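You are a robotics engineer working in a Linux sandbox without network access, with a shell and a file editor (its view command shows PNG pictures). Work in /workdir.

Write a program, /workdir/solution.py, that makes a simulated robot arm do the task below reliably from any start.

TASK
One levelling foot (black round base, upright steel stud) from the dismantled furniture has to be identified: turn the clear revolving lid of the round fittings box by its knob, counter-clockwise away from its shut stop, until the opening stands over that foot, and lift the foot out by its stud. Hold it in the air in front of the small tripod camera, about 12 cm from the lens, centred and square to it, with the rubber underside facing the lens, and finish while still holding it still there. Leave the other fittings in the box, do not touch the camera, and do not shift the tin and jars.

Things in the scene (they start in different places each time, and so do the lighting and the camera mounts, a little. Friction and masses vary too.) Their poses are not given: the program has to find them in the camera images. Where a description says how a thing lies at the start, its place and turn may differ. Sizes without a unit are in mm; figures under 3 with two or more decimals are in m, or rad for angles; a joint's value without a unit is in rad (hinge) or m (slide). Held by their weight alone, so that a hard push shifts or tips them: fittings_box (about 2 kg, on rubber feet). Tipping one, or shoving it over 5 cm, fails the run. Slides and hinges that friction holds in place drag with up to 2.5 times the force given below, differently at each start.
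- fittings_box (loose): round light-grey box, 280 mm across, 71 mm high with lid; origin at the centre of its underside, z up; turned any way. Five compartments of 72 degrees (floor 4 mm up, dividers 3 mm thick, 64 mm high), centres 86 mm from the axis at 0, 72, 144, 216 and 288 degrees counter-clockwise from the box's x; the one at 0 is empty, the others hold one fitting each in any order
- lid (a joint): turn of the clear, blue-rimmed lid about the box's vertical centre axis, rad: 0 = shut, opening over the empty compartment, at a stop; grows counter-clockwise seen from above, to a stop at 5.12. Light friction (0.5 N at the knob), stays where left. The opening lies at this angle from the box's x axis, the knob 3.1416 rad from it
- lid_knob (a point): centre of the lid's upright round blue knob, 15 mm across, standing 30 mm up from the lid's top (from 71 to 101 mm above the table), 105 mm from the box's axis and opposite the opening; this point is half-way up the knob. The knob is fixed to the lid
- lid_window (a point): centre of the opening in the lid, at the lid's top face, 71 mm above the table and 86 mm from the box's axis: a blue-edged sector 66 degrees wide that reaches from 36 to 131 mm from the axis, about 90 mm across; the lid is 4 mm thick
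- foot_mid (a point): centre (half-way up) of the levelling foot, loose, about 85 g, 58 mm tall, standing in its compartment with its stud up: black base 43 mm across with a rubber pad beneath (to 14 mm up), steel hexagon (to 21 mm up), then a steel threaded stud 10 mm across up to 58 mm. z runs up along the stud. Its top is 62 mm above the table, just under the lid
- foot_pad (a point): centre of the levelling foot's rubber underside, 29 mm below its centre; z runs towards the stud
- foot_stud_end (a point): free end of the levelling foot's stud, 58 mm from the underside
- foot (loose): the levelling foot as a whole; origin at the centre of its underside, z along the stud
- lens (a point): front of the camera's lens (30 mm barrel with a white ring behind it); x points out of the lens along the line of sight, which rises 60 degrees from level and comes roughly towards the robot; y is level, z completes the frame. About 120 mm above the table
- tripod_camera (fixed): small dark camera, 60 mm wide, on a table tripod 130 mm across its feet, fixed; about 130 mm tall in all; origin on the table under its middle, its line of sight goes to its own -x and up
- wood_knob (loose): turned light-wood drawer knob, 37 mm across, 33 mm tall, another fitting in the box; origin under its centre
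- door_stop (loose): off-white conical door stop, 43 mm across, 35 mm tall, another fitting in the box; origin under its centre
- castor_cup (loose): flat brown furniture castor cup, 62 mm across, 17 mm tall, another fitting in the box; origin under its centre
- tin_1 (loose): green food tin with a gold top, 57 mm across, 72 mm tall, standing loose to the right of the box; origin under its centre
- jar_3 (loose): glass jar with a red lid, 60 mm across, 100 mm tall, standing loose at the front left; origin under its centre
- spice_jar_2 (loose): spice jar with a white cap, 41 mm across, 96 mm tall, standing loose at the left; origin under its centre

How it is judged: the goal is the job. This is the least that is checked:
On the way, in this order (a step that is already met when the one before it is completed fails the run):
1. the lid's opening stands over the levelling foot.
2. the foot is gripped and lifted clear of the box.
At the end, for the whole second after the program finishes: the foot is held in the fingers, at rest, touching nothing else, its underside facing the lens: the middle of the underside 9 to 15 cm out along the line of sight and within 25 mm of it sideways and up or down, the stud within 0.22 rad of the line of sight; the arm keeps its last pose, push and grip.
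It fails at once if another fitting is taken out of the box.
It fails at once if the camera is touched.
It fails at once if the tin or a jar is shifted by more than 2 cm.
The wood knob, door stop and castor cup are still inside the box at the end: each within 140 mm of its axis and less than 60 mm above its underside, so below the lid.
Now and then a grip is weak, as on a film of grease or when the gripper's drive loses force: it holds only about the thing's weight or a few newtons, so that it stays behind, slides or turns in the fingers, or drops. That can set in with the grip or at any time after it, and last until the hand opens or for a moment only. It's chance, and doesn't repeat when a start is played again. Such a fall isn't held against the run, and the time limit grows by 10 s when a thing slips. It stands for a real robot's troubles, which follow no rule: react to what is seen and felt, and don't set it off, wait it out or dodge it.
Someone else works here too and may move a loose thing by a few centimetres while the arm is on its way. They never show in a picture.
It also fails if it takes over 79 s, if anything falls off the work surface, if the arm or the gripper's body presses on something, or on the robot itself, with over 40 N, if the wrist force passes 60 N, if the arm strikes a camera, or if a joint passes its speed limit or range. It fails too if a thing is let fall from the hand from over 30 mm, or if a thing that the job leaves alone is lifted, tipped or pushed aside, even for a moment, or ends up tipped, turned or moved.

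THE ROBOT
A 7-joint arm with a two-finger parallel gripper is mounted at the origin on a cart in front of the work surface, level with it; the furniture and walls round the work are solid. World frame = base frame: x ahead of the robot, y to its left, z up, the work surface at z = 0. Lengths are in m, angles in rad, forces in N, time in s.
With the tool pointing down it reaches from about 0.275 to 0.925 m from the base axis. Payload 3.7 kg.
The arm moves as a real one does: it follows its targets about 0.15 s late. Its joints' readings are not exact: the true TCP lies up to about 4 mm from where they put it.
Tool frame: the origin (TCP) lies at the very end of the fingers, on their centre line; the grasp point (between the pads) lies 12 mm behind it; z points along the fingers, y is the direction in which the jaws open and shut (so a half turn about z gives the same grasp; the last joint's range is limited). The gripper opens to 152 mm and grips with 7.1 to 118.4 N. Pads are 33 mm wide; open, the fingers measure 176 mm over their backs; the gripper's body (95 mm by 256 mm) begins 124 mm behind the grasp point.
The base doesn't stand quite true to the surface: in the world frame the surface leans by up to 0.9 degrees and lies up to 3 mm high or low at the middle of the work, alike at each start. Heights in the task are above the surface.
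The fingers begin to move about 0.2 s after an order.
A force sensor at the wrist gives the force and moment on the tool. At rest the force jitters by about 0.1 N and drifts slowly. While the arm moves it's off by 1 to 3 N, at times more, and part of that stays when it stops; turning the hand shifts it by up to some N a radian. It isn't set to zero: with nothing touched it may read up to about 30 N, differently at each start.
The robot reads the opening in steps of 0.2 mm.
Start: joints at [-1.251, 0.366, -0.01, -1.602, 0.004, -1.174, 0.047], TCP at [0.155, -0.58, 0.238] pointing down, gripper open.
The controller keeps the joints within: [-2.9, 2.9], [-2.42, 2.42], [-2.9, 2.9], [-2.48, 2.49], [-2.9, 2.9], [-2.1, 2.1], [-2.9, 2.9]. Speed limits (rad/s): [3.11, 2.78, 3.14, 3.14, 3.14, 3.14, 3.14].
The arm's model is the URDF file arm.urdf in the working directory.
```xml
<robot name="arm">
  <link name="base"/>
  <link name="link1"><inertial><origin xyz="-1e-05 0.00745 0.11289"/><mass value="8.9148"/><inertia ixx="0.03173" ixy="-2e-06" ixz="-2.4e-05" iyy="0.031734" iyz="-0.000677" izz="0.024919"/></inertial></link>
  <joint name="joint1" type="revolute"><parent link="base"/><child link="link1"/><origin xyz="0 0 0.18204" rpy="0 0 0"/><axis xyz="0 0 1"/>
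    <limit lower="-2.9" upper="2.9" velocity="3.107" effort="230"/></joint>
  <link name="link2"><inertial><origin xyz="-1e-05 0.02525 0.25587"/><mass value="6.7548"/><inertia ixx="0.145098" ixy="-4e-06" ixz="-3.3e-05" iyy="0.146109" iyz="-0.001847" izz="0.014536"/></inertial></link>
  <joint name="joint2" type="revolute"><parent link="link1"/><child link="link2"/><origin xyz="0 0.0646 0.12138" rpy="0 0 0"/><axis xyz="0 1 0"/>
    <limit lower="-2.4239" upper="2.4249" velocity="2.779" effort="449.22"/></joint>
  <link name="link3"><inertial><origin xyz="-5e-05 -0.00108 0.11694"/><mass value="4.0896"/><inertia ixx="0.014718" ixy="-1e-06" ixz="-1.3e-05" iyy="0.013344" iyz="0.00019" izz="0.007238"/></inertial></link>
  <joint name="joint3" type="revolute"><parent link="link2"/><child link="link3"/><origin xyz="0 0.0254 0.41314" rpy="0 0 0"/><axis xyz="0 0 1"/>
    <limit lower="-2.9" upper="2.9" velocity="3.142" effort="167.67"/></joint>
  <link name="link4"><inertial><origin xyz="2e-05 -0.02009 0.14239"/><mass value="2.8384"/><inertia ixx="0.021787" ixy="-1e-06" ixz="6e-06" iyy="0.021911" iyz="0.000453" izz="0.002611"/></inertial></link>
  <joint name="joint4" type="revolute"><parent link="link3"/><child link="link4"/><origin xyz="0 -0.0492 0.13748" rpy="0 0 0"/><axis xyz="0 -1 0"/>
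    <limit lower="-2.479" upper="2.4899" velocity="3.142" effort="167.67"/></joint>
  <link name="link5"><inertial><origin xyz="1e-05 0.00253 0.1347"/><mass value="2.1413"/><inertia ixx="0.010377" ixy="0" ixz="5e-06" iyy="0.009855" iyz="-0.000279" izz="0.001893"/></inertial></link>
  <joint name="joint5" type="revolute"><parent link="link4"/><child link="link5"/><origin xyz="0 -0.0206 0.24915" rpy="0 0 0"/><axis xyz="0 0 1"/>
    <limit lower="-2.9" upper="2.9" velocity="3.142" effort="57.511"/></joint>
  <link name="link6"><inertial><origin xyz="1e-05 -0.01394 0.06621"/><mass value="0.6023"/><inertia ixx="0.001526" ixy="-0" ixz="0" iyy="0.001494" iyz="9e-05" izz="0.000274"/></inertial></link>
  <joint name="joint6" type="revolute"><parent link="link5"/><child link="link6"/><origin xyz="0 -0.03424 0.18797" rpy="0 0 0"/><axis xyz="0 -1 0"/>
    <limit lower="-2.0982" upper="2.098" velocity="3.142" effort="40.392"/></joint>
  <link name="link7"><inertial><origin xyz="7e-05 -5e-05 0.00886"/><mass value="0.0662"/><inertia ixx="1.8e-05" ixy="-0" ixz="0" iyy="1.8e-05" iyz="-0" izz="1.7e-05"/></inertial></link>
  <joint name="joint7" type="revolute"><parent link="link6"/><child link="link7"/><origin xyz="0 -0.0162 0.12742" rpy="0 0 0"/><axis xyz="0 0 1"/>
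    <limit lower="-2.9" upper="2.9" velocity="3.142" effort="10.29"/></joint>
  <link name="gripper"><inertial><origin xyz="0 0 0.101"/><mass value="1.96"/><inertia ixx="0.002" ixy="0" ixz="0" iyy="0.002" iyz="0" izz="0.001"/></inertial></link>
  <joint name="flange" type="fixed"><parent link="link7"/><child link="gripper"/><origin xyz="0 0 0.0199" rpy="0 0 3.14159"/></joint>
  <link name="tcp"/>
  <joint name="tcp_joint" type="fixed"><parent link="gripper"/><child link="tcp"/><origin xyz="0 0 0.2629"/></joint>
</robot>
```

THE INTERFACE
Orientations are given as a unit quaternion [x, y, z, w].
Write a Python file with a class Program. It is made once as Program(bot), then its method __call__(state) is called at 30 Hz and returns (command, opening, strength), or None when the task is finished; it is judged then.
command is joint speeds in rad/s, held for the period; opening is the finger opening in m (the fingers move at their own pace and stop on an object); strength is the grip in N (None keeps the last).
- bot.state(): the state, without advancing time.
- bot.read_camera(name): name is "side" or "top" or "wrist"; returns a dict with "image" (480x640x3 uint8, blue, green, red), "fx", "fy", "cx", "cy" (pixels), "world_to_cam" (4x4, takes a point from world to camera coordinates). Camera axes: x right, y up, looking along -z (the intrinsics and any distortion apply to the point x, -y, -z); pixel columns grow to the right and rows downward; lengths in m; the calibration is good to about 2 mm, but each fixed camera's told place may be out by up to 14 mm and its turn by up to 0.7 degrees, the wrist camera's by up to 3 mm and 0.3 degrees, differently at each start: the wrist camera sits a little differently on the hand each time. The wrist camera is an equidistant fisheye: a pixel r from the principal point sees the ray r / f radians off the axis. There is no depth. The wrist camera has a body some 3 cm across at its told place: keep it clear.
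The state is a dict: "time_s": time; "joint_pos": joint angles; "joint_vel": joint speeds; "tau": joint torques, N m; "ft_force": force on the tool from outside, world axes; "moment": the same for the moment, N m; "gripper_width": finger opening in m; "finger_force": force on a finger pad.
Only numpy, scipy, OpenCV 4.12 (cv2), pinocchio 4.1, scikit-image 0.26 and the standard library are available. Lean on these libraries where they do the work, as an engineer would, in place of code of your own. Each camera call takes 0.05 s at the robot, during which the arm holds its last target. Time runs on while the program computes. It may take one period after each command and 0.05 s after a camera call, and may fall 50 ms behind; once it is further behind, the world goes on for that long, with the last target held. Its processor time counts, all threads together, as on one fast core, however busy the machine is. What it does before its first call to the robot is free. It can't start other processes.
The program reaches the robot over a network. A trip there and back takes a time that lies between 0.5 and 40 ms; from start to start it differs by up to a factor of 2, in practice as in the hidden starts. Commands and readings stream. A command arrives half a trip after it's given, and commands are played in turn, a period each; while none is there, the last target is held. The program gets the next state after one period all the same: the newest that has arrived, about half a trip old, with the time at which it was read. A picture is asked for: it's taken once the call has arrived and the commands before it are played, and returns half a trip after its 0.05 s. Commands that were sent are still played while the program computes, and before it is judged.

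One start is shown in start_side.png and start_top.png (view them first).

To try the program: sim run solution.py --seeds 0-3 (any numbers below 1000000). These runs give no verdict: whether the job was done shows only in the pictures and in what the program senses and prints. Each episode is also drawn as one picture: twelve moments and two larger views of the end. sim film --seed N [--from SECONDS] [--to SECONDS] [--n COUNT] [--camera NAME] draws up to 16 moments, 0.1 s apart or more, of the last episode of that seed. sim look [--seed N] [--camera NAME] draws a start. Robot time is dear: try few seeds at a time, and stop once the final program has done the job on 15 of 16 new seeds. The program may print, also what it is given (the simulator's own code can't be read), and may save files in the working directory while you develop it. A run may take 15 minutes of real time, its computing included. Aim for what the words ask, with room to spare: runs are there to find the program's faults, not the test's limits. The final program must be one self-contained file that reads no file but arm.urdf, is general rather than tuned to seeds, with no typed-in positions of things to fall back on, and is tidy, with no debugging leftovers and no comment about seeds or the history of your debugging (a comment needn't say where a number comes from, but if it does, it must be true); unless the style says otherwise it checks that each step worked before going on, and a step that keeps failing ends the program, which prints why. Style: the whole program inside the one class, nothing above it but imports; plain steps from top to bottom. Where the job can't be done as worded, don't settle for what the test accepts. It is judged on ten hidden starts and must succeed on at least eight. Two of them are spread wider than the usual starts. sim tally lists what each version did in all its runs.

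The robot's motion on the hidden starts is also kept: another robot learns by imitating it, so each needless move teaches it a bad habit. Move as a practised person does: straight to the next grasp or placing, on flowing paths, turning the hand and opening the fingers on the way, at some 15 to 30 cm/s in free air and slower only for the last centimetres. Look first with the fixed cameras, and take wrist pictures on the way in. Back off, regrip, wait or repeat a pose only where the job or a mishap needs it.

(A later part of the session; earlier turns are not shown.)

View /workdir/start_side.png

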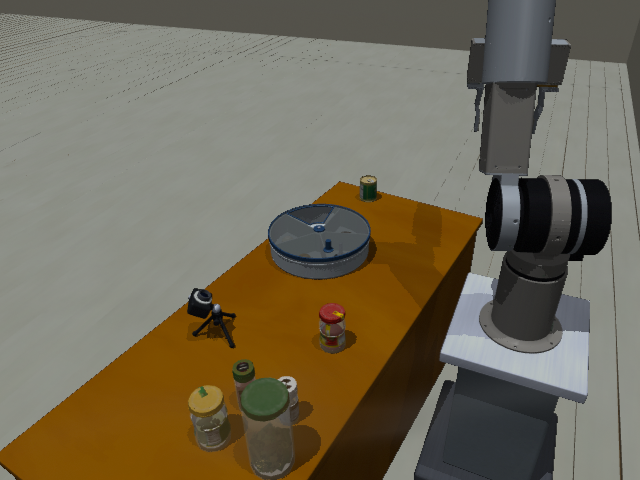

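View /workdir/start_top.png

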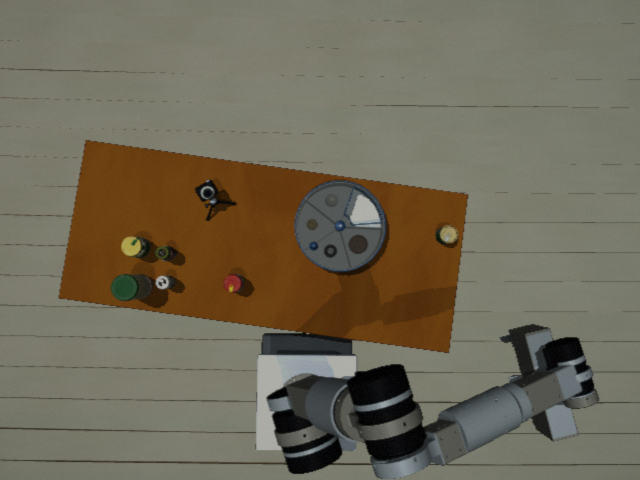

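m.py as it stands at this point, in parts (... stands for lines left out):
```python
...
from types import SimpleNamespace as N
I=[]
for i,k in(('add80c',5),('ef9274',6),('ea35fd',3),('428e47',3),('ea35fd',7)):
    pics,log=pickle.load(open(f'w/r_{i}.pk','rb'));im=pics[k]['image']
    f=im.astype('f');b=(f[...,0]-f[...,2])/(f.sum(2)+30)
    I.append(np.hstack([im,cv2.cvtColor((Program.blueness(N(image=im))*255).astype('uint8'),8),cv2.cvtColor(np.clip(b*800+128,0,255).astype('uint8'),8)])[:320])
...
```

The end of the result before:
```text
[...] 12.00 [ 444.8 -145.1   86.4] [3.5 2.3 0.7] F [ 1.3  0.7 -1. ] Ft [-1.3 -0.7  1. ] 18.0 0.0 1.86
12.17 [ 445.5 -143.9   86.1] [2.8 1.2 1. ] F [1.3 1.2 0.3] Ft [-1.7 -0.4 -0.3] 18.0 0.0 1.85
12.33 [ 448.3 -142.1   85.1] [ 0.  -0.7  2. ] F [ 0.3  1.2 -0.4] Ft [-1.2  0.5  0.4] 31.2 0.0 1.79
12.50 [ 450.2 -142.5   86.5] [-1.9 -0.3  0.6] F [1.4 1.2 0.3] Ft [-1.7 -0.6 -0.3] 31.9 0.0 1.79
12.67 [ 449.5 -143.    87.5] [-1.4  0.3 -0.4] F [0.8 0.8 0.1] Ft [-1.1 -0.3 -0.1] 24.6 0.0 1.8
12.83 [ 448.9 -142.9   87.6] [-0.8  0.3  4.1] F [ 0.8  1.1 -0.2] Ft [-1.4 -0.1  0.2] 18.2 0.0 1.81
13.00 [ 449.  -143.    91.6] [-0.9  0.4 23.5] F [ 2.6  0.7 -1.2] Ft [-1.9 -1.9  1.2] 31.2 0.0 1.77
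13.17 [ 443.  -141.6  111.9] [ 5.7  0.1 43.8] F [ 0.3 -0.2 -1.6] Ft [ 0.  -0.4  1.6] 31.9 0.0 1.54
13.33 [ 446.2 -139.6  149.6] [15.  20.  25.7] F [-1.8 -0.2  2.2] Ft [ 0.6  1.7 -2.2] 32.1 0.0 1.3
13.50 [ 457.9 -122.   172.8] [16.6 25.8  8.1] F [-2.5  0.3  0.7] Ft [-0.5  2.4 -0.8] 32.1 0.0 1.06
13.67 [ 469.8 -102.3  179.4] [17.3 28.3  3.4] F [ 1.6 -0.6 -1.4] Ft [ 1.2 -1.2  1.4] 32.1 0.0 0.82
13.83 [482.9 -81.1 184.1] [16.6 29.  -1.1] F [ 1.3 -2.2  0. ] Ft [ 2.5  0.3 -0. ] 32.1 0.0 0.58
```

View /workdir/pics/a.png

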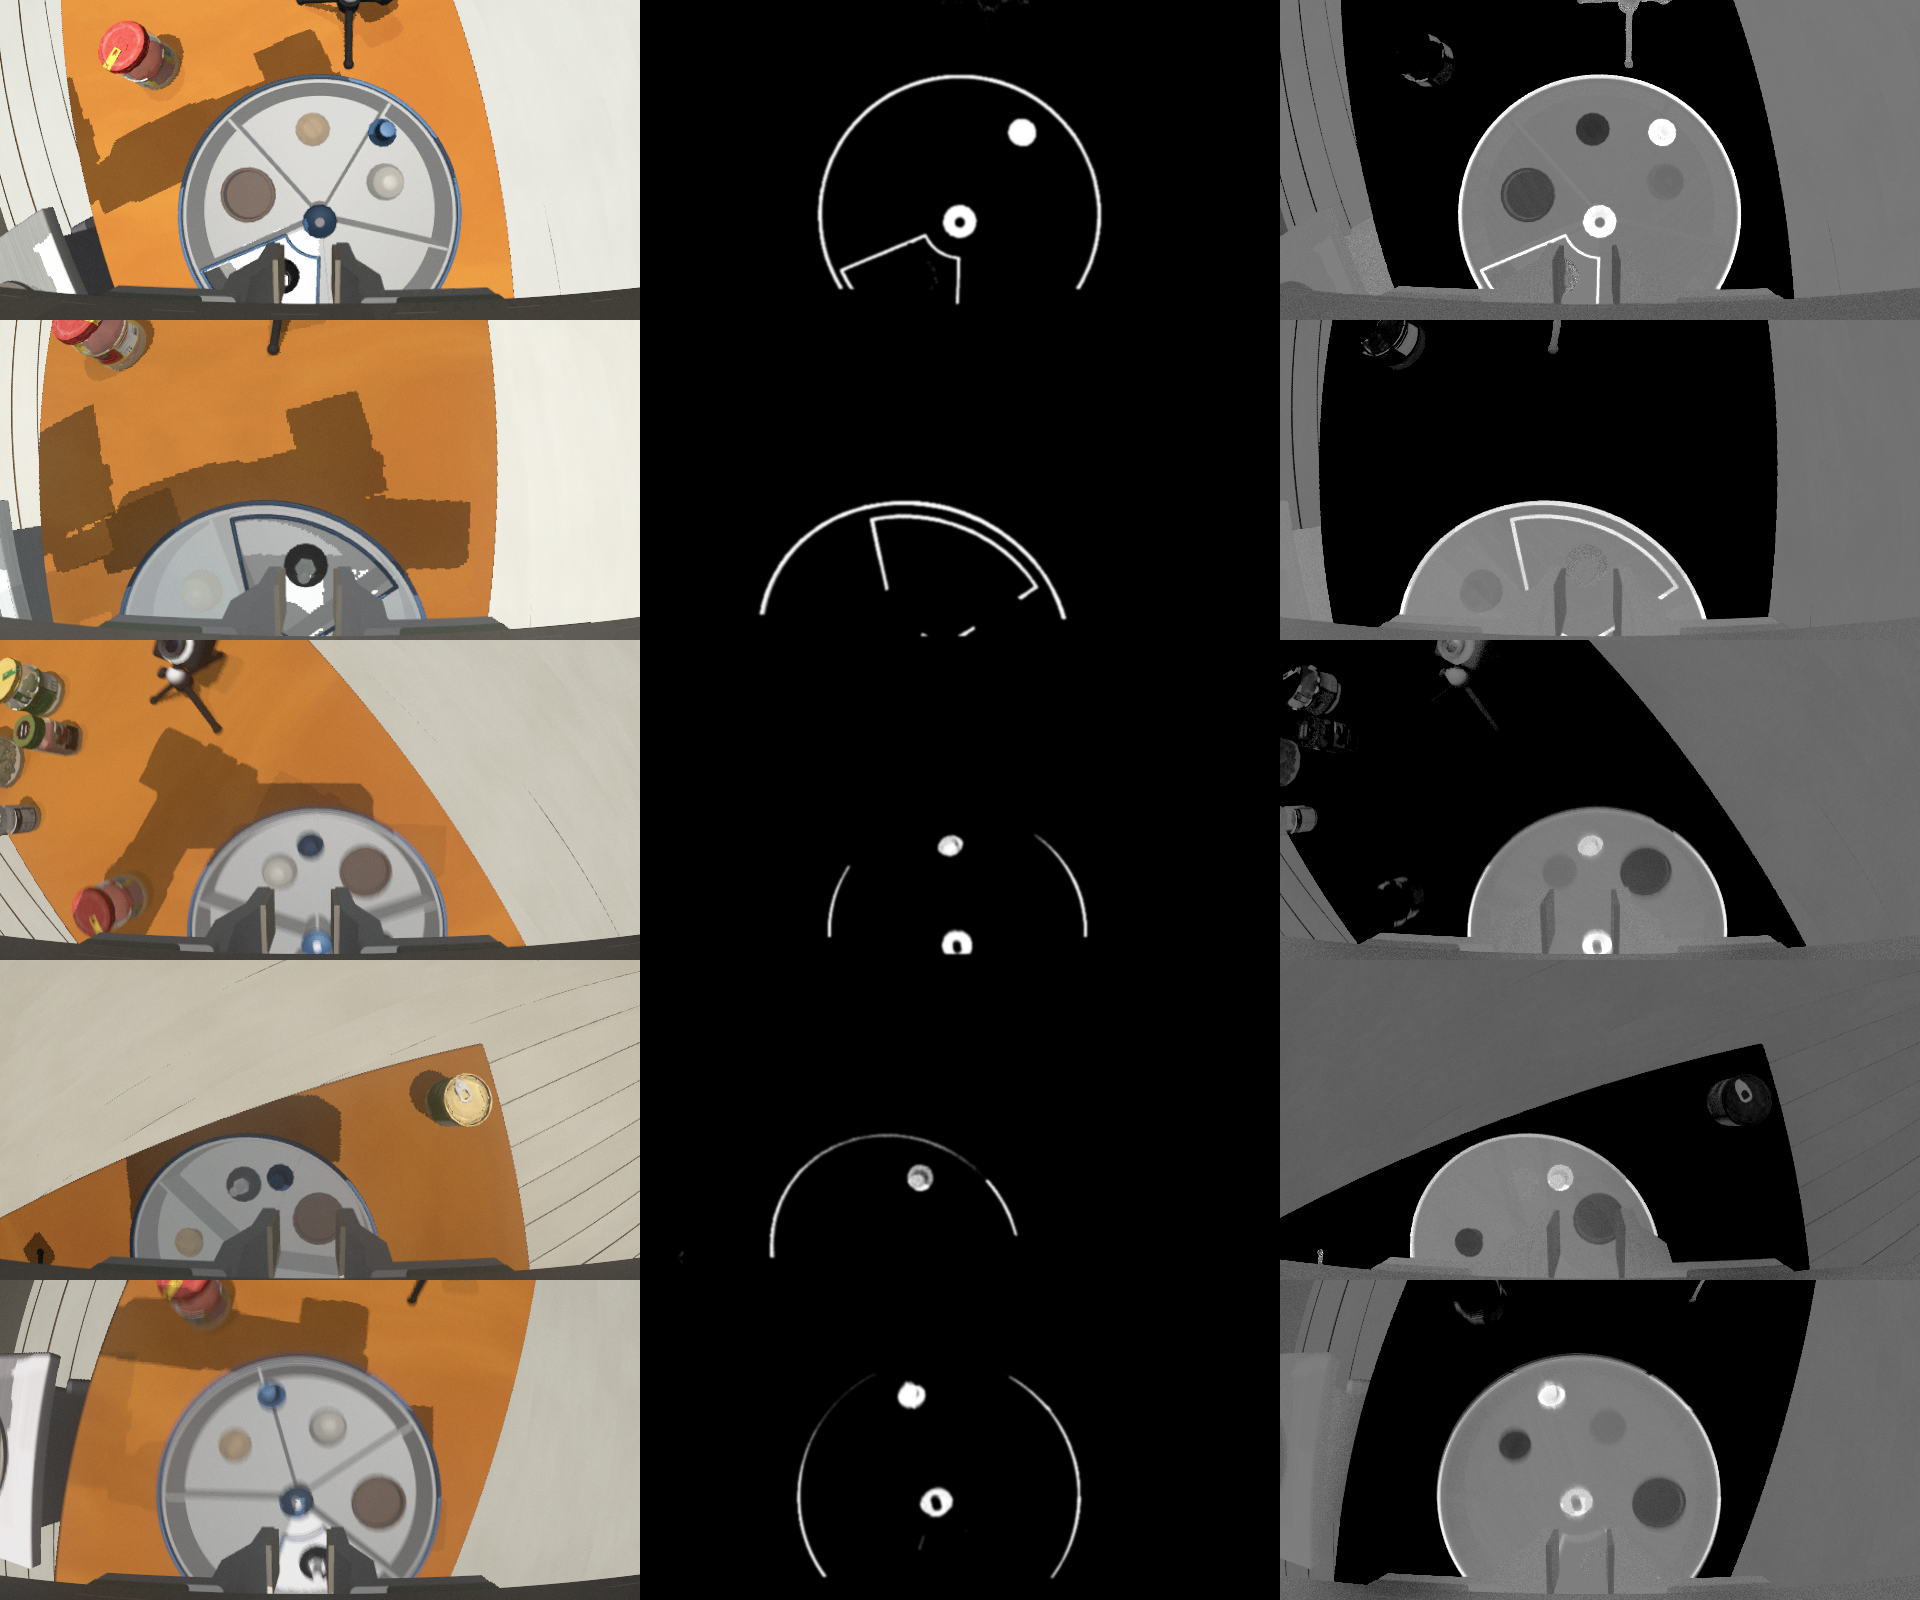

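```bash
cd /workdir; cp solution.py v2.py; cat > solution.py <<'E'
from types import SimpleNamespace

import cv2
import numpy as np
import pinocchio as pin
from scipy.interpolate import BSpline
from scipy.ndimage import map_coordinates
from scipy.optimize import minimize
from scipy.spatial.transform import Rotation


class Program:
    """Opens the fittings box over the levelling foot and shows the foot's underside to the tripod camera.

    The poses of the box, foot and tripod are [x, y, z, heading], z being the height of what they stand on.
    The box's heading is that of the lid's opening. The hand's attitude is [tilt x, tilt y, yaw].
    Steps that move the arm are generators that yield one command per period.
    """

    class GiveUp(Exception):
        """A step keeps failing or cannot be done safely."""

    DT = 1 / 30
    UP = np.array([0.0, 0.0, 1.0])
    SPEED = 0.28                # m/s in free air
    CREEP = 0.06                # m/s over the last centimetres
    TURN_RATE = 1.8             # rad/s of the hand
    WRIST_RANGE = 2.78          # rad of the last joint that is used
    BUMP = 15.0                 # N of unexpected force that stops a move
    GRIP = 50.0                 # N
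    TRIES = 6
    WORKSPACE, WORKSPACE_REACH = np.array([0.6, 0.0, 0.0, 0.0]), 0.65   # the disc searched from above

    BOX_FLOOR, LID_TOP, LID_RIM = 0.004, 0.071, 0.1413
    KNOB = np.array([-0.105, 0.0, 0.084])       # where the fingertips go, in the lid's frame
    KNOB_OPENING, KNOB_CAGE = 0.038, 0.018
    KNOB_SKEW = 0.75            # rad that the jaws may face away from the knob's arc
    STUD_WIDTH, BASE_WIDTH = 0.010, 0.043
    STUD_GRIP_Z = 0.030         # from the foot's underside to the fingertips
    LYING_DIP = 0.31            # rad that the stud of a fallen foot points below level
    LYING_LEAN = 0.45           # rad that the hand leans over that stud to take the foot
    LENS = np.array([0.0193, 0.0, 0.120])       # in the tripod's frame, as is the line of sight
    SIGHT = np.array([-0.5, 0.0, np.sqrt(0.75)])
    SHOW_DISTANCE = 0.12

    def __init__(self, bot):
        self.bot = bot
        self.arm = pin.buildModelFromUrdf("arm.urdf")
        self.arm_data = self.arm.createData()
        self.tcp_frame = self.arm.getFrameId("tcp")
        self.lid_model = self.make_lid_model()
        self.foot_model = self.make_foot_model()
        self.tripod_model = self.make_tripod_model()
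        self.state = bot.state()
        self.q = np.array(self.state["joint_pos"])
        start = self.hand_pose(self.q)
        self.position = start[:3, 3]
        self.attitude = np.array([0.0, 0.0, np.arctan2(start[1, 0], start[0, 0])])
        self.opening, self.strength = self.state["gripper_width"], self.GRIP
        self.mount = self.mount_error = None    # the wrist camera's told pose on the hand, and how far that is out
        self.box = self.foot = self.tripod = None
        self.foot_seen, self.foot_lying = True, False
        self.grasp = None                       # where the foot was taken and how it sits in the hand
        self.steps = self.job()

    def __call__(self, state):
        self.state = state
        try:
            return next(self.steps, None)
        except self.GiveUp as reason:
            print(f"Stopped: {reason}.")
            return None

    # ---------------------------------------------------------------- the job

    def job(self):
        self.calibrate_wrist_camera()
        self.survey()
        for _ in range(self.TRIES):
            if not self.foot_in_hand():
                if not self.foot_seen:
                    yield from self.search_foot()
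                if self.foot_covered():
                    yield from self.open_lid()
                if not (yield from self.take_foot()):
                    continue
            if (yield from self.carry_foot()) and (yield from self.check_foot_shown()):
                print("Done: the foot is held still in front of the lens.")
                return
            if self.foot_in_hand():
                print("The grip is failing: putting the foot back to grip it afresh.")
                yield from self.regrip_foot()
            if not self.foot_in_hand():
                print("The foot has left the fingers.")
                self.foot_seen = np.linalg.norm(self.position - self.grasp.position) < 0.12
        raise self.GiveUp(f"the foot was not taken and held in {self.TRIES} tries")

    def survey(self):
        """Finds the box, the foot and the tripod from above."""
        top = self.look("top")
        self.box = self.find_box(top, self.WORKSPACE, self.WORKSPACE_REACH)
        if self.box is None:
            raise self.GiveUp("the fittings box is not in sight")
        self.foot, _ = self.find_standing_foot(top, self.box + [0, 0, self.BOX_FLOOR, 0], 0.115)
        if self.foot is None:
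            raise self.GiveUp("no levelling foot is to be seen in the box")
        self.tripod = self.find_tripod(top, self.WORKSPACE, self.WORKSPACE_REACH)
        if self.tripod is None:
            raise self.GiveUp("the tripod camera is not in sight")

    def open_lid(self):
        """Turns the opening over the foot, in two strokes if the wrist cannot make it in one. The jaws enclose
        the knob without squeezing it, so that they push it along its arc and do not lift or drag the box."""
        strokes = 1 if self.plan_stroke(self.turn_left()) else 2
        before, after = self.plan_stroke(self.turn_left() / strokes)
        self.opening = self.KNOB_OPENING
        for _ in range(self.TRIES):
            if (yield from self.glide(self.route_down_to(self.knob), lambda: [0, 0, self.box[3] + before],
                                      self.watch_box, looks=(0.2, 0.1, 0.035), creep=0.025)):
                break
        else:
            raise self.GiveUp("the knob could not be reached")
        for remaining in range(strokes, 0, -1):
            turn = self.turn_left() / remaining
            if remaining < strokes:
                before, after = self.plan_stroke(turn)
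                yield from self.crank(0.0, self.box[3] + before)
            self.opening = self.KNOB_CAGE
            yield from self.wait(0.2)
            free = yield from self.crank(turn, self.box[3] + turn + after)
            self.opening = self.STUD_WIDTH + 0.022
            yield from self.wait(0.15)
            if not free:
                return

    def take_foot(self):
        """Grips the foot: by its stud if it stands, by its base if it has fallen over. Returns whether it has it.
        The pictures on the way in also check that the lid's opening stands over it."""
        if self.foot_lying:
            skew = np.pi * np.round((self.wrist_angle(self.foot, self.foot[3])) / np.pi)
            attitude = lambda: [*self.lean(self.foot[3], -self.LYING_LEAN), self.foot[3] + skew]
            goal = lambda: self.base_centre() + 0.008 * self.rotation(np.array(attitude()))[:, 2]
        else:
            wrist = self.wrist_angle(self.foot, (self.attitude[2] + 2 * self.show_attitude()[2]) / 3)
            yaw = self.wrist_angle(self.foot, np.clip(wrist, -self.WRIST_RANGE, self.WRIST_RANGE))
            attitude = lambda: [0, 0, yaw]
            goal = lambda: self.foot[:3] + self.STUD_GRIP_Z * self.UP
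        if self.foot_lying or not self.foot_in_box():
            self.check_room(goal(), np.array(attitude()))
        self.opening = self.held_width() + 0.022
        if not (yield from self.glide(self.route_down_to(goal), attitude, self.watch_foot,
                                      looks=(0.14, 0.06), creep=0.03)):
            return False
        underside, axis = self.foot_line(self.foot, self.foot_lying)
        rotation = self.rotation(self.attitude)
        self.grasp = SimpleNamespace(position=self.position, attitude=self.attitude,
                                     underside=(underside - self.position) @ rotation, axis=axis @ rotation)
        yield from self.close_fingers()
        return self.foot_in_hand()

    def carry_foot(self):
        """Lifts the foot clear and brings it in front of the lens; returns whether the grip held."""
        def route():
            goal = self.show_point() - self.rotation(self.show_attitude()) @ self.grasp.underside
            if rise:
                return [start + 0.08 * self.UP, [*start[:2], max(goal[2] - 0.02, start[2] + 0.14)], goal]
            return [(start + goal) / 2, goal]

        for _ in range(self.TRIES):
            start = self.position
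            rise = start[2] < self.box[2] + 0.19
            if not self.grip_firm():
                return False
            if (yield from self.glide(route, self.show_attitude, self.watch_tripod, looks=(0.24, 0.11),
                                      level=0.09 * rise, keep=self.grip_firm)):
                return True
        return False

    def check_foot_shown(self):
        """Checks with the side camera that the foot rests where it should, and makes up for a slip that is over."""
        for _ in range(3):
            yield from self.wait(0.4, keep=self.grip_firm)
            if not self.grip_firm():
                return False
            miss = self.measure_miss()
            if miss is None:
                print("The side camera does not show the foot; relying on the grip and the wrist pictures.")
            if miss is None or np.linalg.norm(miss) < 0.009:
                yield from self.wait(0.1)
                return self.grip_firm()
            yield from self.wait(0.3, keep=self.grip_firm)
            again = self.measure_miss()
            if again is None or np.linalg.norm(again - miss) > 0.002 or np.linalg.norm(miss) > 0.024:
                return False
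            route = [self.position - miss / 2, self.position - miss]
            yield from self.glide(lambda: route, self.show_attitude, keep=self.grip_firm)
        return False

    def regrip_foot(self):
        """Sets the foot down where it came from, lets go and grips again."""
        def keep():
            if self.position[2] < self.grasp.position[2] + 0.04:
                self.strength = 8.0     # lets a foot that has slipped down slide back as it lands
            return self.foot_in_hand()

        if self.position[2] > self.grasp.position[2] + 0.002:
            yield from self.glide(self.route_down_to(lambda: self.grasp.position, below=0.055),
                                  lambda: self.grasp.attitude, creep=0.03, keep=keep)
            yield from self.wait(0.1)
        if self.foot_in_hand() and self.position[2] < self.grasp.position[2] + 0.035:
            self.opening = self.held_width() + 0.012
            yield from self.wait(0.35)
            if self.position[2] < self.grasp.position[2] + 0.003:
                yield from self.close_fingers()

    def search_foot(self):
        """Looks for a dropped foot from above the place where it was lost, then from either side of that."""
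        self.opening = self.BASE_WIDTH + 0.022
        centre, yaw = np.array([*self.position[:2], self.box[2] + 0.26]), self.attitude[2]
        ahead = np.array([np.cos(yaw), np.sin(yaw), 0.0])
        for shift in (0.0, -0.15, 0.15):
            lookout = centre + shift * ahead
            route = [[*self.position[:2], lookout[2]], lookout]
            yield from self.glide(lambda: route, lambda: [0, 0, yaw])
            yield from self.wait(0.3)
            view = self.look("wrist")
            self.update_box(view)
            finds = []
            for height, near, reach in ((0.0, lookout, 0.35), (self.LID_TOP, self.box, 0.14), (self.BOX_FLOOR, self.box, 0.13)):
                near = np.array([*near[:2], self.box[2] + height, 0.0])
                for lying, finder in ((False, self.find_standing_foot), (True, self.find_lying_foot)):
                    pose, quality = finder(view, near, reach, count=5)
                    if pose is not None:
                        finds.append((quality, pose, lying))
            if finds:
                _, self.foot, self.foot_lying = max(finds, key=lambda find: find[0])
                self.foot_seen = True
                self.note("found", self.foot, self.foot_lying)
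                return
        raise self.GiveUp("the foot is nowhere to be seen")

    # ---------------------------------------------------------------- where things are

    def knob(self, turn=0.0):
        return self.place(self.KNOB, self.box + [0, 0, 0, turn])

    def turn_left(self):
        """How far the lid has to turn to bring its opening over the foot."""
        x, y = self.foot[:2] - self.box[:2]
        return (np.arctan2(y, x) - self.box[3] + 0.6) % (2 * np.pi) - 0.6

    def foot_in_box(self):
        return np.linalg.norm((self.foot - self.box)[:2]) < self.LID_RIM and self.foot[2] < self.box[2] + 0.03

    def foot_covered(self):
        return self.foot_in_box() and not self.foot_lying and abs(self.turn_left()) > 0.1

    def held_width(self):
        return self.BASE_WIDTH if self.foot_lying else self.STUD_WIDTH

    def foot_in_hand(self):
        return self.opening == 0 and -0.005 < self.state["gripper_width"] - self.held_width() < 0.004

    def grip_firm(self):
        return self.foot_in_hand() and self.state["finger_force"] > 0.5 * self.GRIP

    def foot_line(self, pose, lying):
        """The centre of the foot's underside and the direction of its stud."""
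        if not lying:
            return pose[:3], self.UP
        level, dip = np.cos(self.LYING_DIP), np.sin(self.LYING_DIP)
        axis = np.array([level * np.cos(pose[3]), level * np.sin(pose[3]), -dip])
        return pose[:3] + 0.022 * self.UP - 0.005 * axis * [1, 1, 0], axis

    def base_centre(self):
        underside, axis = self.foot_line(self.foot, self.foot_lying)
        return underside + 0.005 * axis

    def show_point(self):
        return self.place(self.LENS + self.SHOW_DISTANCE * self.SIGHT, self.tripod)

    def show_attitude(self):
        """With the stud in the fingers, they point down the line of sight, one jaw under the stud so that the
        foot's weight cannot turn it. With the base in the fingers, the hand comes in from the right."""
        heading = self.tripod[3]
        if not self.foot_lying:
            return np.array([*self.lean(heading, np.pi / 6), heading + np.pi / 2])
        wanted = self.place(np.array([self.SIGHT, [0.3, 1.0, 0.0]]), [0, 0, 0, heading])
        rotation = Rotation.align_vectors(wanted, [self.grasp.axis, self.UP], [np.inf, 1])[0].as_matrix()
        x, y, z = rotation[:, 2]
        tilt = self.lean(np.arctan2(y, x), np.arccos(-z))
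        upright = pin.exp3(np.array([*tilt, 0.0])).T @ rotation
        return np.array([*tilt, np.arctan2(upright[1, 0], upright[0, 0])])

    def plan_stroke(self, turn):
        """The hand's yaw relative to the lid before and after a turn, or None if the wrist cannot make it.
        The jaws face roughly along the knob's arc, and the wrist turns as little as it can."""
        skews = np.linspace(-self.KNOB_SKEW, self.KNOB_SKEW, 31)
        halves, before, after = np.meshgrid(np.arange(-5, 6) * np.pi, skews, skews)
        first = self.wrist_angle(self.knob(), self.box[3] + halves + before)
        last = self.wrist_angle(self.knob(turn), self.box[3] + turn + halves + after)
        shown = self.wrist_angle(self.tripod, self.show_attitude()[2])
        cost = abs(first - self.q[6]) + abs(last - first) + abs(shown - last) + 2.5 * (before ** 2 + after ** 2)
        cost[np.maximum(abs(first), abs(last)) > self.WRIST_RANGE] = np.inf
        best = cost.argmin()
        if np.isinf(cost.flat[best]):
            return None
        return (halves + before).flat[best], (halves + after).flat[best]

    def check_room(self, position, attitude):
        """Gives up if taking a dropped foot would bring the hand against the tripod camera or the box."""
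        half = self.held_width() / 2 + 0.024
        fingers = [[x, side * (half + 0.3 * max(back - 0.035, 0)), -back] for x in (-0.017, 0, 0.017)
                   for side in (-1, 1) for back in np.linspace(0, 0.13, 14)]
        body = [[x, y, -0.136] for x in (-0.048, 0, 0.048) for y in np.linspace(-0.128, 0.128, 11)]
        points = position + np.array(fingers + body) @ self.rotation(attitude).T
        x, y, z = self.place(points - self.tripod[:3], [0, 0, 0, -self.tripod[3]]).T
        if np.any((np.hypot(x, y) < 0.075 - 0.7 * z) | ((np.hypot(x - 0.025, y) < 0.05) & (z < 0.14))):
            raise self.GiveUp("the foot has fallen too near the camera to be taken without touching it")
        x, y, z = self.place(points - self.box[:3], [0, 0, 0, -self.box[3]]).T
        radius = np.hypot(x, y)
        in_opening = (np.abs(np.arctan2(y, x)) < np.radians(33)) & (radius > 0.036) & (radius < 0.131)
        if np.any((radius < self.LID_RIM) & (z < self.LID_TOP) & ~in_opening):
            raise self.GiveUp("the foot has fallen where the box leaves no room for the fingers")

    # ---------------------------------------------------------------- moving

    def hand_pose(self, q):
        pin.framesForwardKinematics(self.arm, self.arm_data, q)
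        return self.arm_data.oMf[self.tcp_frame].homogeneous.copy()

    @staticmethod
    def rotation(attitude):
        tilt, yaw = attitude * [1.0, 1.0, 0.0], attitude * [0.0, 0.0, 1.0]
        return pin.exp3(tilt) @ pin.exp3(yaw) @ np.diag([1.0, -1.0, -1.0])

    @staticmethod
    def lean(heading, angle):
        """The tilt that swings the fingers from straight down towards a heading."""
        return angle * np.sin(heading), -angle * np.cos(heading)

    @staticmethod
    def wrist_angle(position, yaw):
        """About where the last joint stands with the hand pointing down; likewise the yaw for a joint angle."""
        return np.arctan2(position[1], position[0]) + 0.06 - yaw

    def command(self, position, attitude):
        """The command that takes the hand's target to this pose, with the elbow kept up."""
        q, rotation = self.q.copy(), self.rotation(attitude)
        for _ in range(2):
            pose = self.hand_pose(q)
            jac = pin.computeFrameJacobian(self.arm, self.arm_data, q, self.tcp_frame, pin.LOCAL_WORLD_ALIGNED)
            error = np.r_[position - pose[:3, 3], pin.log3(rotation @ pose[:3, :3].T)]
            rest = -0.03 * q * (np.arange(7) == 2)
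            q += rest + jac.T @ np.linalg.solve(jac @ jac.T + 1e-5 * np.eye(6), error - jac @ rest)
        q = np.clip(q, self.arm.lowerPositionLimit + 0.04, self.arm.upperPositionLimit - 0.04)
        speeds = (q - self.q) / self.DT
        speeds /= max(1.0, np.max(np.abs(speeds) / (0.8 * self.arm.velocityLimit)))
        self.q = self.q + speeds * self.DT
        self.position, self.attitude = position, attitude
        return speeds, self.opening, self.strength

    def wait(self, seconds, keep=lambda: True):
        for _ in range(round(seconds / self.DT)):
            if not keep():
                return
            yield self.command(self.position, self.attitude)

    def route_down_to(self, goal, below=0.0):
        """A route that comes straight down on goal(), over the lid's knob with what hangs `below` the fingertips."""
        start, aside = self.position, np.linalg.norm((goal() - self.position)[:2])
        if below and aside < 0.004:
            return lambda: [(start + goal()) / 2, goal()]
        clear = max(self.box[2] + 0.11 + below, goal()[2] + 0.025)
        high = max(start[2], clear + min(0.07, 0.01 + 0.35 * aside))
        rise = [[*start[:2], clear], [*start[:2], high]] if start[2] < clear else []
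        return lambda: rise + [[*goal()[:2], high], [*goal()[:2], clear], goal()]

    def glide(self, route, attitude, watch=None, looks=(), creep=0.0, level=0.0, keep=lambda: True):
        """Follows a spline through route(), turning the hand to attitude() once `level` has been travelled.

        watch() is called when each of the distances in `looks` is left, and the path bends to what it finds.
        Returns False after stopping short: on a bump, if watch() or keep() fails, or if the goal jumps late.
        """
        start, first, looks = self.position, self.attitude, list(looks)
        aim = eased = wanted = np.vstack([route(), attitude()])
        grid = np.linspace(0, 1, 120)
        basis = BSpline.design_matrix(grid, np.r_[0, 0, np.linspace(0, 1, len(aim) - 1), 1, 1], 2).toarray()
        force, along, speed, going = self.state["ft_force"], 0.0, 0.0, True
        while going or speed > 0:
            if self.bumped(force):
                yield from self.recoil(force)
                return False
            going = going and keep()
            eased = eased + 0.3 * (wanted - eased)
            aim = aim + 0.3 * (eased - aim)
            path = basis @ np.vstack([start, aim[:-1]])
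            arc = np.r_[0, np.cumsum(np.linalg.norm(np.diff(path, axis=0), axis=1) + 1e-6)]
            done = np.interp(along, grid, arc)
            left = arc[-1] - done
            if going and left < 1e-5 and np.abs(wanted - aim).max() < 5e-4:
                return True
            span = max(arc[-1] - level - 2.5 * creep, 0.5 * arc[-1])
            share = np.clip((done - level) / span, 0, 1)
            turning = np.linalg.norm(aim[-1] - first) / span * max(6 * share * (1 - share), 0.3 * (share < 1))
            speed = min(self.SPEED, max(0.0, speed + (0.7 if going else -1.5) * self.DT),
                        np.sqrt(0.8 * left) + 0.002, self.TURN_RATE / (turning + 1e-6),
                        np.sqrt(self.CREEP ** 2 + 0.9 * max(left - creep, 0)) if creep else np.inf)
            done = min(arc[-1], done + speed * self.DT)
            along = np.interp(done, arc, grid)
            share = np.clip((done - level) / span, 0, 1)
            yield self.command(np.array([np.interp(along, grid, axis) for axis in path.T]),
                               first + share ** 2 * (3 - 2 * share) * (aim[-1] - first))
            if going and looks and left < looks[0]:
                looks = [distance for distance in looks if distance < left]
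                going = watch(last=not looks)
                found = np.vstack([route(), attitude()])
                going = going and np.linalg.norm(found[-2] - wanted[-2]) < 0.45 * (left - creep) + 0.003
                wanted = found if going else wanted
        return False

    def crank(self, turn, yaw):
        """Carries the knob round the box's axis while the hand turns to `yaw`; returns whether it went freely."""
        spoke, first, force = self.position - self.box[:3], self.attitude, self.state["ft_force"]
        total = max(abs(turn), abs(yaw - first[2]), 1e-6)
        done = rate = 0.0
        while done < total and not self.bumped(force):
            rate = min(self.TURN_RATE, rate + 3.5 * self.DT, np.sqrt(5 * (total - done)) + 0.02)
            done = min(total, done + rate * self.DT)
            yield self.command(self.box[:3] + pin.exp3(done / total * turn * self.UP) @ spoke,
                               first + done / total * (yaw - first[2]) * self.UP)
        self.box[3] += done / total * turn
        if done < total:
            yield from self.recoil(force)
        return done == total

    def close_fingers(self):
        self.opening, self.strength = 0.0, self.GRIP
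        widths = []
        while len(widths) < 11 or (np.ptp(widths[-3:]) > 3e-4 and len(widths) < 60):
            yield self.command(self.position, self.attitude)
            widths.append(self.state["gripper_width"])

    def bumped(self, force):
        return np.linalg.norm(self.state["ft_force"] - force) > self.BUMP

    def recoil(self, force):
        """Takes the load off after a bump: the target goes back to where the hand is, and a little further."""
        push = self.state["ft_force"] - force
        print(f"Bumped into something with {np.linalg.norm(push):.0f} N: backing off.")
        back = self.hand_pose(np.array(self.state["joint_pos"]))[:3, 3] + 0.006 * push / np.linalg.norm(push)
        for _ in range(8):
            yield self.command(back, self.attitude)

    # ---------------------------------------------------------------- looking on the way

    def update_box(self, view):
        box = self.find_box(view, self.box, 0.08)
        if box is None:
            return False
        if self.foot_in_box():
            self.foot[:3] += box[:3] - self.box[:3]
        self.box = box
        return True

    def update_foot(self, view):
        finder = self.find_lying_foot if self.foot_lying else self.find_standing_foot
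        foot, _ = finder(view, self.foot, 0.045)
        if foot is not None:
            self.foot = foot
        return foot is not None

    def watch_box(self, last):
        """The last picture before the knob must show the box."""
        view = self.look("wrist")
        seen = self.update_box(view)
        self.update_foot(view)
        return seen or not last

    def watch_foot(self, last):
        """The last picture before the grasp must show the foot, and the lid must be out of the way."""
        view = self.look("wrist")
        if self.foot_in_box():
            self.update_box(view)
        self.foot_seen = self.update_foot(view) or not last
        self.note("left", self.turn_left())
        return self.foot_seen and not self.foot_covered()

    def watch_tripod(self, last):
        tripod = self.find_tripod(self.look("wrist"), self.tripod, 0.055)
        if tripod is not None:
            self.tripod = tripod
        return True

    def measure_miss(self):
        """How far the side camera sees the foot from where it should be, or None if it cannot tell.
        The tripod in the same picture takes out the error in that camera's told pose."""
        view = self.look("side")
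        across = np.c_[view.pose[:3, :2].T, [0, 0]]
        shifts = np.mgrid[-1:1:15j, -1:1:15j].reshape(2, -1).T @ across
        score, _ = self.matcher(view, self.tripod_layers(view), self.tripod_model, self.tripod)
        tripod, quality = self.refine(score, max(self.tripod + 0.035 * shifts, key=score), 0.002 * across)
        view.pose[:3, 3] -= (tripod - self.tripod)[:3]
        value, axis = self.brightness(view), self.rotation(self.attitude) @ self.grasp.axis
        score = lambda miss: self.outline_contrast(view, value, self.show_point() + miss, axis)[0]
        miss, contrast = self.refine(score, max(0.028 * shifts[:, :3], key=score), 0.002 * across[:, :3])
        self.note("miss", miss, quality, contrast, (tripod - self.tripod)[:3])
        return miss if quality > 0.25 and contrast > 0.3 else None

    # ---------------------------------------------------------------- cameras

    def look(self, name):
        """Takes a picture. The view holds it with the camera's pose and a mask of what the hand leaves free."""
        shot = self.bot.read_camera(name)
        view = SimpleNamespace(image=shot["image"], pose=np.linalg.inv(shot["world_to_cam"]), wrist=name == "wrist",
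                               focal=np.array([shot["fx"], shot["fy"]]), centre=np.array([shot["cx"], shot["cy"]]),
                               free=np.ones(shot["image"].shape[:2], np.uint8), blue=None)
        if view.wrist and self.mount is not None:
            hand = view.pose @ np.linalg.inv(self.mount)
            view.pose[:3, 3] -= hand[:3, :3] @ self.mount_error
            gap = self.state["gripper_width"] / 2
            for side in (-1, 1):
                finger = [[x, side * (gap + y), z] for x in (-0.018, 0.018)
                          for y, z in ((-0.001, 0.002), (0.014, 0.002), (-0.001, -0.09), (0.034, -0.09))]
                outline = self.project(view, np.array(finger) @ hand[:3, :3].T + hand[:3, 3])
                cv2.fillConvexPoly(view.free, cv2.convexHull(outline.round().astype(np.int32)), 0)
            view.free[288:] = 0     # the gripper's body
        return view

    def calibrate_wrist_camera(self):
        """Finds how far the wrist camera is from its told place, from the edges of the finger pads."""
        view = self.look("wrist")
        hand = self.hand_pose(np.array(self.state["joint_pos"]))
        gap = self.state["gripper_width"] / 2
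        edges, normals = [], []
        for side in (-1, 1):
            for t in np.linspace(0, 1, 10):
                edges += [[0.024 * t - 0.012, side * gap, 0], [-0.0155, side * gap, -0.004 - 0.02 * t],
                          [0.0165, side * (gap + 0.003 + 0.004 * t), 0]]
                normals += [[0, side, 0], [1, 0, 0], [1, 0, 0]]
        shifts = np.mgrid[-0.005:0.005:26j, -0.005:0.005:26j, 0:1].reshape(3, -1).T
        one, other = (self.sample(view, view.image, (edges + step * np.array(normals) + shifts[:, None])
                                  @ hand[:3, :3].T + hand[:3, 3]).astype(float) for step in (-0.0012, 0.0012))
        self.mount = np.linalg.inv(hand) @ view.pose
        self.mount_error = shifts[np.linalg.norm(one - other, axis=-1).mean(axis=1).argmax()]

    @staticmethod
    def project(view, points):
        local = (points - view.pose[:3, 3]) @ view.pose[:3, :3] * [1, -1, -1]
        across, depth = local[..., :2], local[..., 2:]
        if view.wrist:
            radius = np.hypot(across[..., :1], across[..., 1:]) + 1e-9
            return view.centre + view.focal * across * (np.arctan2(radius, depth) / radius)
        return view.centre + view.focal * across / depth

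    def sample(self, view, layer, points):
        """A layer's values where a two-dimensional array of world points appears."""
        return cv2.remap(layer, self.project(view, points).astype(np.float32), None, cv2.INTER_LINEAR)

    @staticmethod
    def blueness(view):
        """From 0 to 1, against the tint of the gripper's body in wrist pictures and of the floor in the others."""
        if view.blue is None:
            blue, green, red = cv2.split(cv2.GaussianBlur(view.image.astype(np.float32), (0, 0), 0.6))
            tint = (blue - red) / (blue + green + red + 30)
            grey = np.median(tint[360::8, ::8]) + 0.025 if view.wrist else np.median(tint[::8, ::8]) + 0.05
            view.blue = cv2.GaussianBlur(np.clip((tint - grey) / 0.055, 0, 1), (0, 0), 0.9)
        return view.blue

    @staticmethod
    def brightness(view):
        blue, green, red = cv2.split(view.image)
        return cv2.GaussianBlur(np.log(cv2.max(cv2.max(blue, green), red).astype(np.float32) + 20), (0, 0), 0.8)

    @staticmethod
    def tripod_layers(view):
        return [cv2.GaussianBlur(np.log(view.image[..., colour].astype(np.float32) + 30), (0, 0), 0.8) for colour in (0, 2)]

    # ---------------------------------------------------------------- models: points, weighted by the value expected

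    @staticmethod
    def place(points, pose):
        c, s = np.cos(pose[3]), np.sin(pose[3])
        return points @ np.array([[c, s, 0], [-s, c, 0], [0, 0, 1]]) + pose[:3]

    @staticmethod
    def arc(radius, z, count, half=np.pi, x=0.0):
        angles = half * ((2 * np.arange(count) + 1) / count - 1)
        return np.c_[x + radius * np.cos(angles), radius * np.sin(angles), np.full(count, z)]

    @staticmethod
    def weighted(*parts):
        return np.vstack([np.c_[points, np.full(len(points), weight)] for points, weight in parts])

    def make_lid_model(self):
        """The blue rim, window edges, hub and knob."""
        half, z, knob = np.radians(33), self.LID_TOP, self.KNOB[0]
        parts = [(self.arc(0.014, z + 0.002, 12), 1), (self.arc(0.020, z + 0.002, 12), -1),
                 (self.arc(0.011, z + 0.001, 16, x=knob), 1), (self.arc(0.017, z + 0.001, 16, x=knob), -1),
                 (self.arc(0.005, z + 0.03, 8, x=knob), 0.5)]
        for aside, weight in ((0.0, 1.0), (-0.005, -0.5), (0.005, -0.5)):
            parts += [(self.arc(self.LID_RIM + aside, z - 0.002, 60), weight), (self.arc(0.131 + aside, z, 10, half), weight)]
            edge = np.linspace([0.045, aside, z], [0.125, aside, z], 8)
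            parts += [(self.place(edge, [0, 0, 0, angle]), weight) for angle in (-half, half)]
        return self.weighted(*parts)

    def make_foot_model(self):
        """The standing foot's black base, what surrounds it, and its steel hexagon."""
        return self.weighted((self.arc(0.018, 0.008, 24), -1), (self.arc(0.025, 0.006, 24), 0.75),
                             (self.arc(0.007, 0.021, 12), 0.5))

    def make_tripod_model(self):
        """Two models: the white ring and the ball head against black, and the black legs against the table."""
        axes = np.array([np.cross(self.SIGHT, [0, -1, 0]), [0, 1, 0], self.SIGHT])
        rings = [(self.LENS + self.arc(radius, -back, 24) @ axes, weight)
                 for radius, back, weight in ((0.018, 0.0095, 1), (0.012, 0.0, -0.5), (0.0235, 0.0105, -0.5))]
        legs = [(self.place(np.linspace([0.03, aside, 0.029], [0.056, aside, 0.006], 6), [0, 0, 0, heading]), weight)
                for heading in np.radians([0, 120, 240]) for aside, weight in ((0.0, -1.0), (-0.008, 0.5), (0.008, 0.5))]
        return (self.weighted(*rings, (self.arc(0.005, 0.077, 10), 1), (self.arc(0.013, 0.075, 10), -1)),
                self.weighted(*legs))

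    def outline_contrast(self, view, value, underside, axis):
        """How much darker than its surroundings the foot's base is in this pose, and how clear the stud's sides are."""
        ray = underside - view.pose[:3, 3]
        side = pin.skew(axis) @ ray
        axes = np.array([side, pin.skew(ray) @ side])
        axes /= np.linalg.norm(axes, axis=1, keepdims=True)
        outward = self.arc(1.0, 0.0, 24)[:, :2] @ axes
        lengthwise = (outward @ axis)[:, None]
        radial = outward - lengthwise * axis
        radial /= np.linalg.norm(radial, axis=1, keepdims=True)
        base = (0.005 + 0.004 * np.tanh(8 * lengthwise)) * axis + self.BASE_WIDTH / 2 * radial
        sides = np.repeat([axes[0], -axes[0]], 6, axis=0)
        stud = np.tile(np.linspace(0.026, 0.055, 6), 2)[:, None] * axis + self.STUD_WIDTH / 2 * sides
        edges, normals = underside + np.vstack([base, stud]), np.vstack([outward, sides])
        inner, outer = map_coordinates(value, self.project(view, np.array([edges - 0.002 * normals, edges + 0.002 * normals]))
                                       .transpose(2, 0, 1)[::-1], order=1, mode="nearest")
        step = outer - inner
        return np.tanh(step[:24]).mean(), np.tanh(3 * np.abs(step[24:])).mean()

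    # ---------------------------------------------------------------- fitting the models to pictures

    def peaks(self, view, layer, centre, reach, rings, cell, count=1):
        """Places within reach of centre, at its height, that best match rings given as (radius, weight)."""
        pad = round(max(rings)[0] / cell) + 1
        steps = np.arange(-pad - round(reach / cell), pad + round(reach / cell) + 1) * cell
        grid = centre + np.stack(np.meshgrid(steps, steps, [0.0]), axis=-1)[:, :, 0]
        pixels = self.project(view, grid).astype(np.float32)
        plan, free = (cv2.remap(each, pixels, None, cv2.INTER_LINEAR) for each in (layer, view.free))
        if not free.any():
            return []
        plan = np.where(free, plan - np.median(plan[free > 0]), 0).astype(np.float32)
        distance = np.hypot(*np.mgrid[-pad:pad + 1, -pad:pad + 1])
        bands = [(np.clip(1 - np.abs(distance - radius / cell), 0, 1), weight) for radius, weight in rings]
        match = cv2.filter2D(plan, -1, sum(weight * band / band.sum() for band, weight in bands))
        match[np.hypot(*np.meshgrid(steps, steps)) > reach] = -1e6
        found = []
        for _ in range(count):
            row, column = np.unravel_index(match.argmax(), match.shape)
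            found.append(grid[row, column])
            cv2.circle(match, (int(column), int(row)), pad, -1e6, -1)
        return found

    def matcher(self, view, layers, models, pose):
        """A score for poses near this one, and the share of the models' points that is in view."""
        seen = [model[self.sample(view, view.free, self.place(model[:, :3], pose)[None])[0] > 0] for model in models]
        used = [(layer, model[:, :3], model[:, 3] - model[:, 3].mean()) for layer, model in zip(layers, seen) if len(model)]
        total = sum(np.abs(weights).sum() for _, _, weights in used) / 2 + 1e-9

        def score(at):
            return sum(weights @ map_coordinates(layer, self.project(view, self.place(points, at)).T[::-1], order=1,
                                                 mode="nearest") for layer, points, weights in used) / total
        return score, sum(map(len, seen)) / sum(map(len, models))

    @staticmethod
    def refine(score, pose, steps):
        """Climbs the score from a pose along the rows of `steps`; returns the best pose and its score."""
        steps = np.array(steps, float)
        simplex = np.vstack([np.zeros(len(steps)), np.eye(len(steps))])
        best = minimize(lambda x: -score(pose + x @ steps), simplex[0], method="Nelder-Mead",
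                        options={"initial_simplex": simplex, "xatol": 0.05, "fatol": 1e-3, "maxfev": 120})
        return pose + best.x @ steps, -best.fun

    def find_box(self, view, near, reach):
        """The box's pose from the blue parts of its lid, or None."""
        blue = self.blueness(view)
        rings = [(self.LID_RIM, 1.0), (self.LID_RIM + 0.007, -0.5), (0.012, 0.3), (0.024, -0.3)]
        for centre in self.peaks(view, blue, near[:3] + (self.LID_TOP - 0.002) * self.UP, reach, rings, 0.003):
            swings = np.linspace(-np.pi, np.pi, 120, endpoint=False)
            poses = np.array([[*centre[:2], near[2], near[3] + swing] for swing in swings])
            marks = self.lid_model[self.lid_model[:, 3] > 0, :3]
            soft = cv2.GaussianBlur(blue * view.free, (0, 0), 2.5 if view.wrist else 0.8)
            votes = self.sample(view, soft, np.array([self.place(marks, pose) for pose in poses])).sum(axis=1)
            pose = poses[np.argmax(votes - view.wrist * np.minimum(3 * np.abs(swings), 1.5))]
            score, seen = self.matcher(view, [blue], [self.lid_model], pose)
            steps = [[0.002, 0, 0, 0], [0, 0.002, 0, 0], [0, 0, 0, 0.02]]
            if view.wrist and seen > 0.45:      # enough of the rim to tell its height from its size
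                ray = view.pose[:3, 3] - centre
                steps.append([*(0.005 * ray / ray[2]), 0])
            pose, quality = self.refine(score, pose, steps)
            self.note("box", pose, quality, seen)
            if seen > 0.18 and quality > (0.4 if view.wrist else 0.12):
                return pose
        return None

    def may_rest_at(self, pose):
        """Whether a foot can be there: in a compartment, on the lid, or on the table clear of the tripod's head."""
        radius, height = np.linalg.norm((pose - self.box)[:2]), pose[2] - self.box[2]
        if height > self.LID_TOP / 2:
            return radius < self.LID_RIM
        if radius < self.LID_RIM + 0.01:
            return 0.04 < radius < 0.125 and height > self.BOX_FLOOR / 2
        return np.linalg.norm(pose[:2] - self.place(self.LENS, self.tripod)[:2]) > 0.06

    def find_standing_foot(self, view, near, reach, count=2):
        """The pose of a standing foot, or None, and its contrast. The base must be dark all the way round."""
        value = self.brightness(view)
        view = SimpleNamespace(**{**vars(view), "free": view.free & (self.blueness(view) < 0.7)})
        best, best_quality = None, 0.2
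        rings = [(0.005, 0.25), (0.016, -1.0), (0.026, 0.75)]
        for centre in self.peaks(view, value, near[:3] + 0.01 * self.UP, reach, rings, 0.002, count):
            pose = np.array([*centre[:2], near[2], 0.0])
            score, _ = self.matcher(view, [value], [self.foot_model], pose)
            pose, _ = self.refine(score, pose, [[0.002, 0, 0, 0], [0, 0.002, 0, 0]])
            points = self.place(self.foot_model[:48, :3], pose).reshape(2, 24, 3)
            (base, around), free = self.sample(view, value, points), self.sample(view, view.free, points).all(axis=0)
            if free.mean() < 0.6 or not self.may_rest_at(pose):
                continue
            quality = np.tanh(np.percentile((around - base)[free], 25))
            self.note("foot", pose, quality, free.mean())
            if quality > best_quality:
                best, best_quality = pose, quality
        return best, best_quality

    def find_lying_foot(self, view, near, reach, count=1):
        """The pose of a foot lying on its side, heading along its stud, or None, and its contrast."""
        value = self.brightness(view)
        best, best_quality = None, 0.42

        def score(pose):
            base, stud = self.outline_contrast(view, value, *self.foot_line(pose, True))
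            return 0.7 * base + 0.3 * stud

        rings = [(0.003, -0.5), (0.008, -0.5), (0.028, 1.0)]
        for centre in self.peaks(view, value, near[:3] + 0.02 * self.UP, reach, rings, 0.002, count):
            poses = [np.array([*centre[:2], near[2], near[3] + swing]) for swing in np.linspace(-np.pi, np.pi, 25)[1:]]
            if not self.may_rest_at(poses[0]):
                continue
            for start in sorted(poses, key=score)[-3:]:
                pose, quality = self.refine(score, start, [[0.003, 0, 0, 0], [0, 0.003, 0, 0], [0, 0, 0, 0.15]])
                self.note("lying", pose, quality)
                if quality > best_quality:
                    best, best_quality = pose, quality
        return best, best_quality

    def find_tripod(self, view, near, reach):
        """The tripod's pose, from the white ring, the ball head and the legs, or None."""
        layers = self.tripod_layers(view)
        ring = self.LENS - 0.0095 * self.SIGHT
        rings = [(0.008, -0.5), (0.018, 1.0), (0.025, -0.5)]
        swings = np.linspace(-0.3, 0.3, 5) if view.wrist else np.linspace(-1.5, 1.5, 21)
        starts = []
        for centre in self.peaks(view, layers[0], self.place(ring, near), reach, rings, 0.0025, 3 if view.wrist else 6):
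            for heading in near[3] + swings:
                pose = np.array([*(centre - self.place(ring, [0, 0, 0, heading])), heading])
                score, seen = self.matcher(view, layers, self.tripod_model, pose)
                if seen > 0.6:
                    starts.append((score(pose), score, pose))
        if not starts:
            return None
        _, score, pose = max(starts, key=lambda start: start[0])
        pose, quality = self.refine(score, pose, [[0.002, 0, 0, 0], [0, 0.002, 0, 0], [0, 0, 0, 0.06]])
        self.note("tripod", pose, quality)
        return pose if quality > (0.4 if view.wrist else 0.25) else None

    def note(self, *a):
        pass
E
cat > off.py <<'E'
from g import *
import time,sys
from solution import Program
from types import SimpleNamespace as N
np.set_printoptions(precision=4,suppress=True,linewidth=150)
class Bot:
    def __init__(s,st,cams): s.st=st;s.cams=cams
    def state(s): return s.st
    def read_camera(s,n): return s.cams[n]
class P(Program):
    def note(s,n,*a): print('  ',n,*[np.round(np.array(x,float),4) for x in a],end='')
if __name__=='__main__':
  for d in D:
    p=P(Bot(d['state'],d));t=time.time();p.calibrate_wrist_camera();p.survey();print()
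  for i in sys.argv[1:]:
    pics,log=pickle.load(open(f'w/r_{i}.pk','rb'));b=Bot(log[0][0],{c['name']:c for c in pics[:2]});p=P(b);p.calibrate_wrist_camera();print(i);p.survey();print()
    for k,c in enumerate(pics[2:],2):
        b.cams[c['name']]=c;p.state=c['state'];t=time.time()
        if c['name']=='top' : continue
        print(k,end='')
        if c['name']=='side':
            p.attitude=p.show_attitude();p.grasp=N(axis=-p.UP);p.measure_miss()
        elif c['state']['gripper_width']<.012: p.watch_tripod(0)
        else: p.watch_box(0)
        print('   t',round(time.time()-t,3))
E
OMP_NUM_THREADS=1 python3 off.py ef9274 ea35fd 428e47 d98348 3f825e 16978.81 16978.70 16978.74;  OMP_NUM_THREADS=1 python3 off.py add80c | sed -n 13,24p
```

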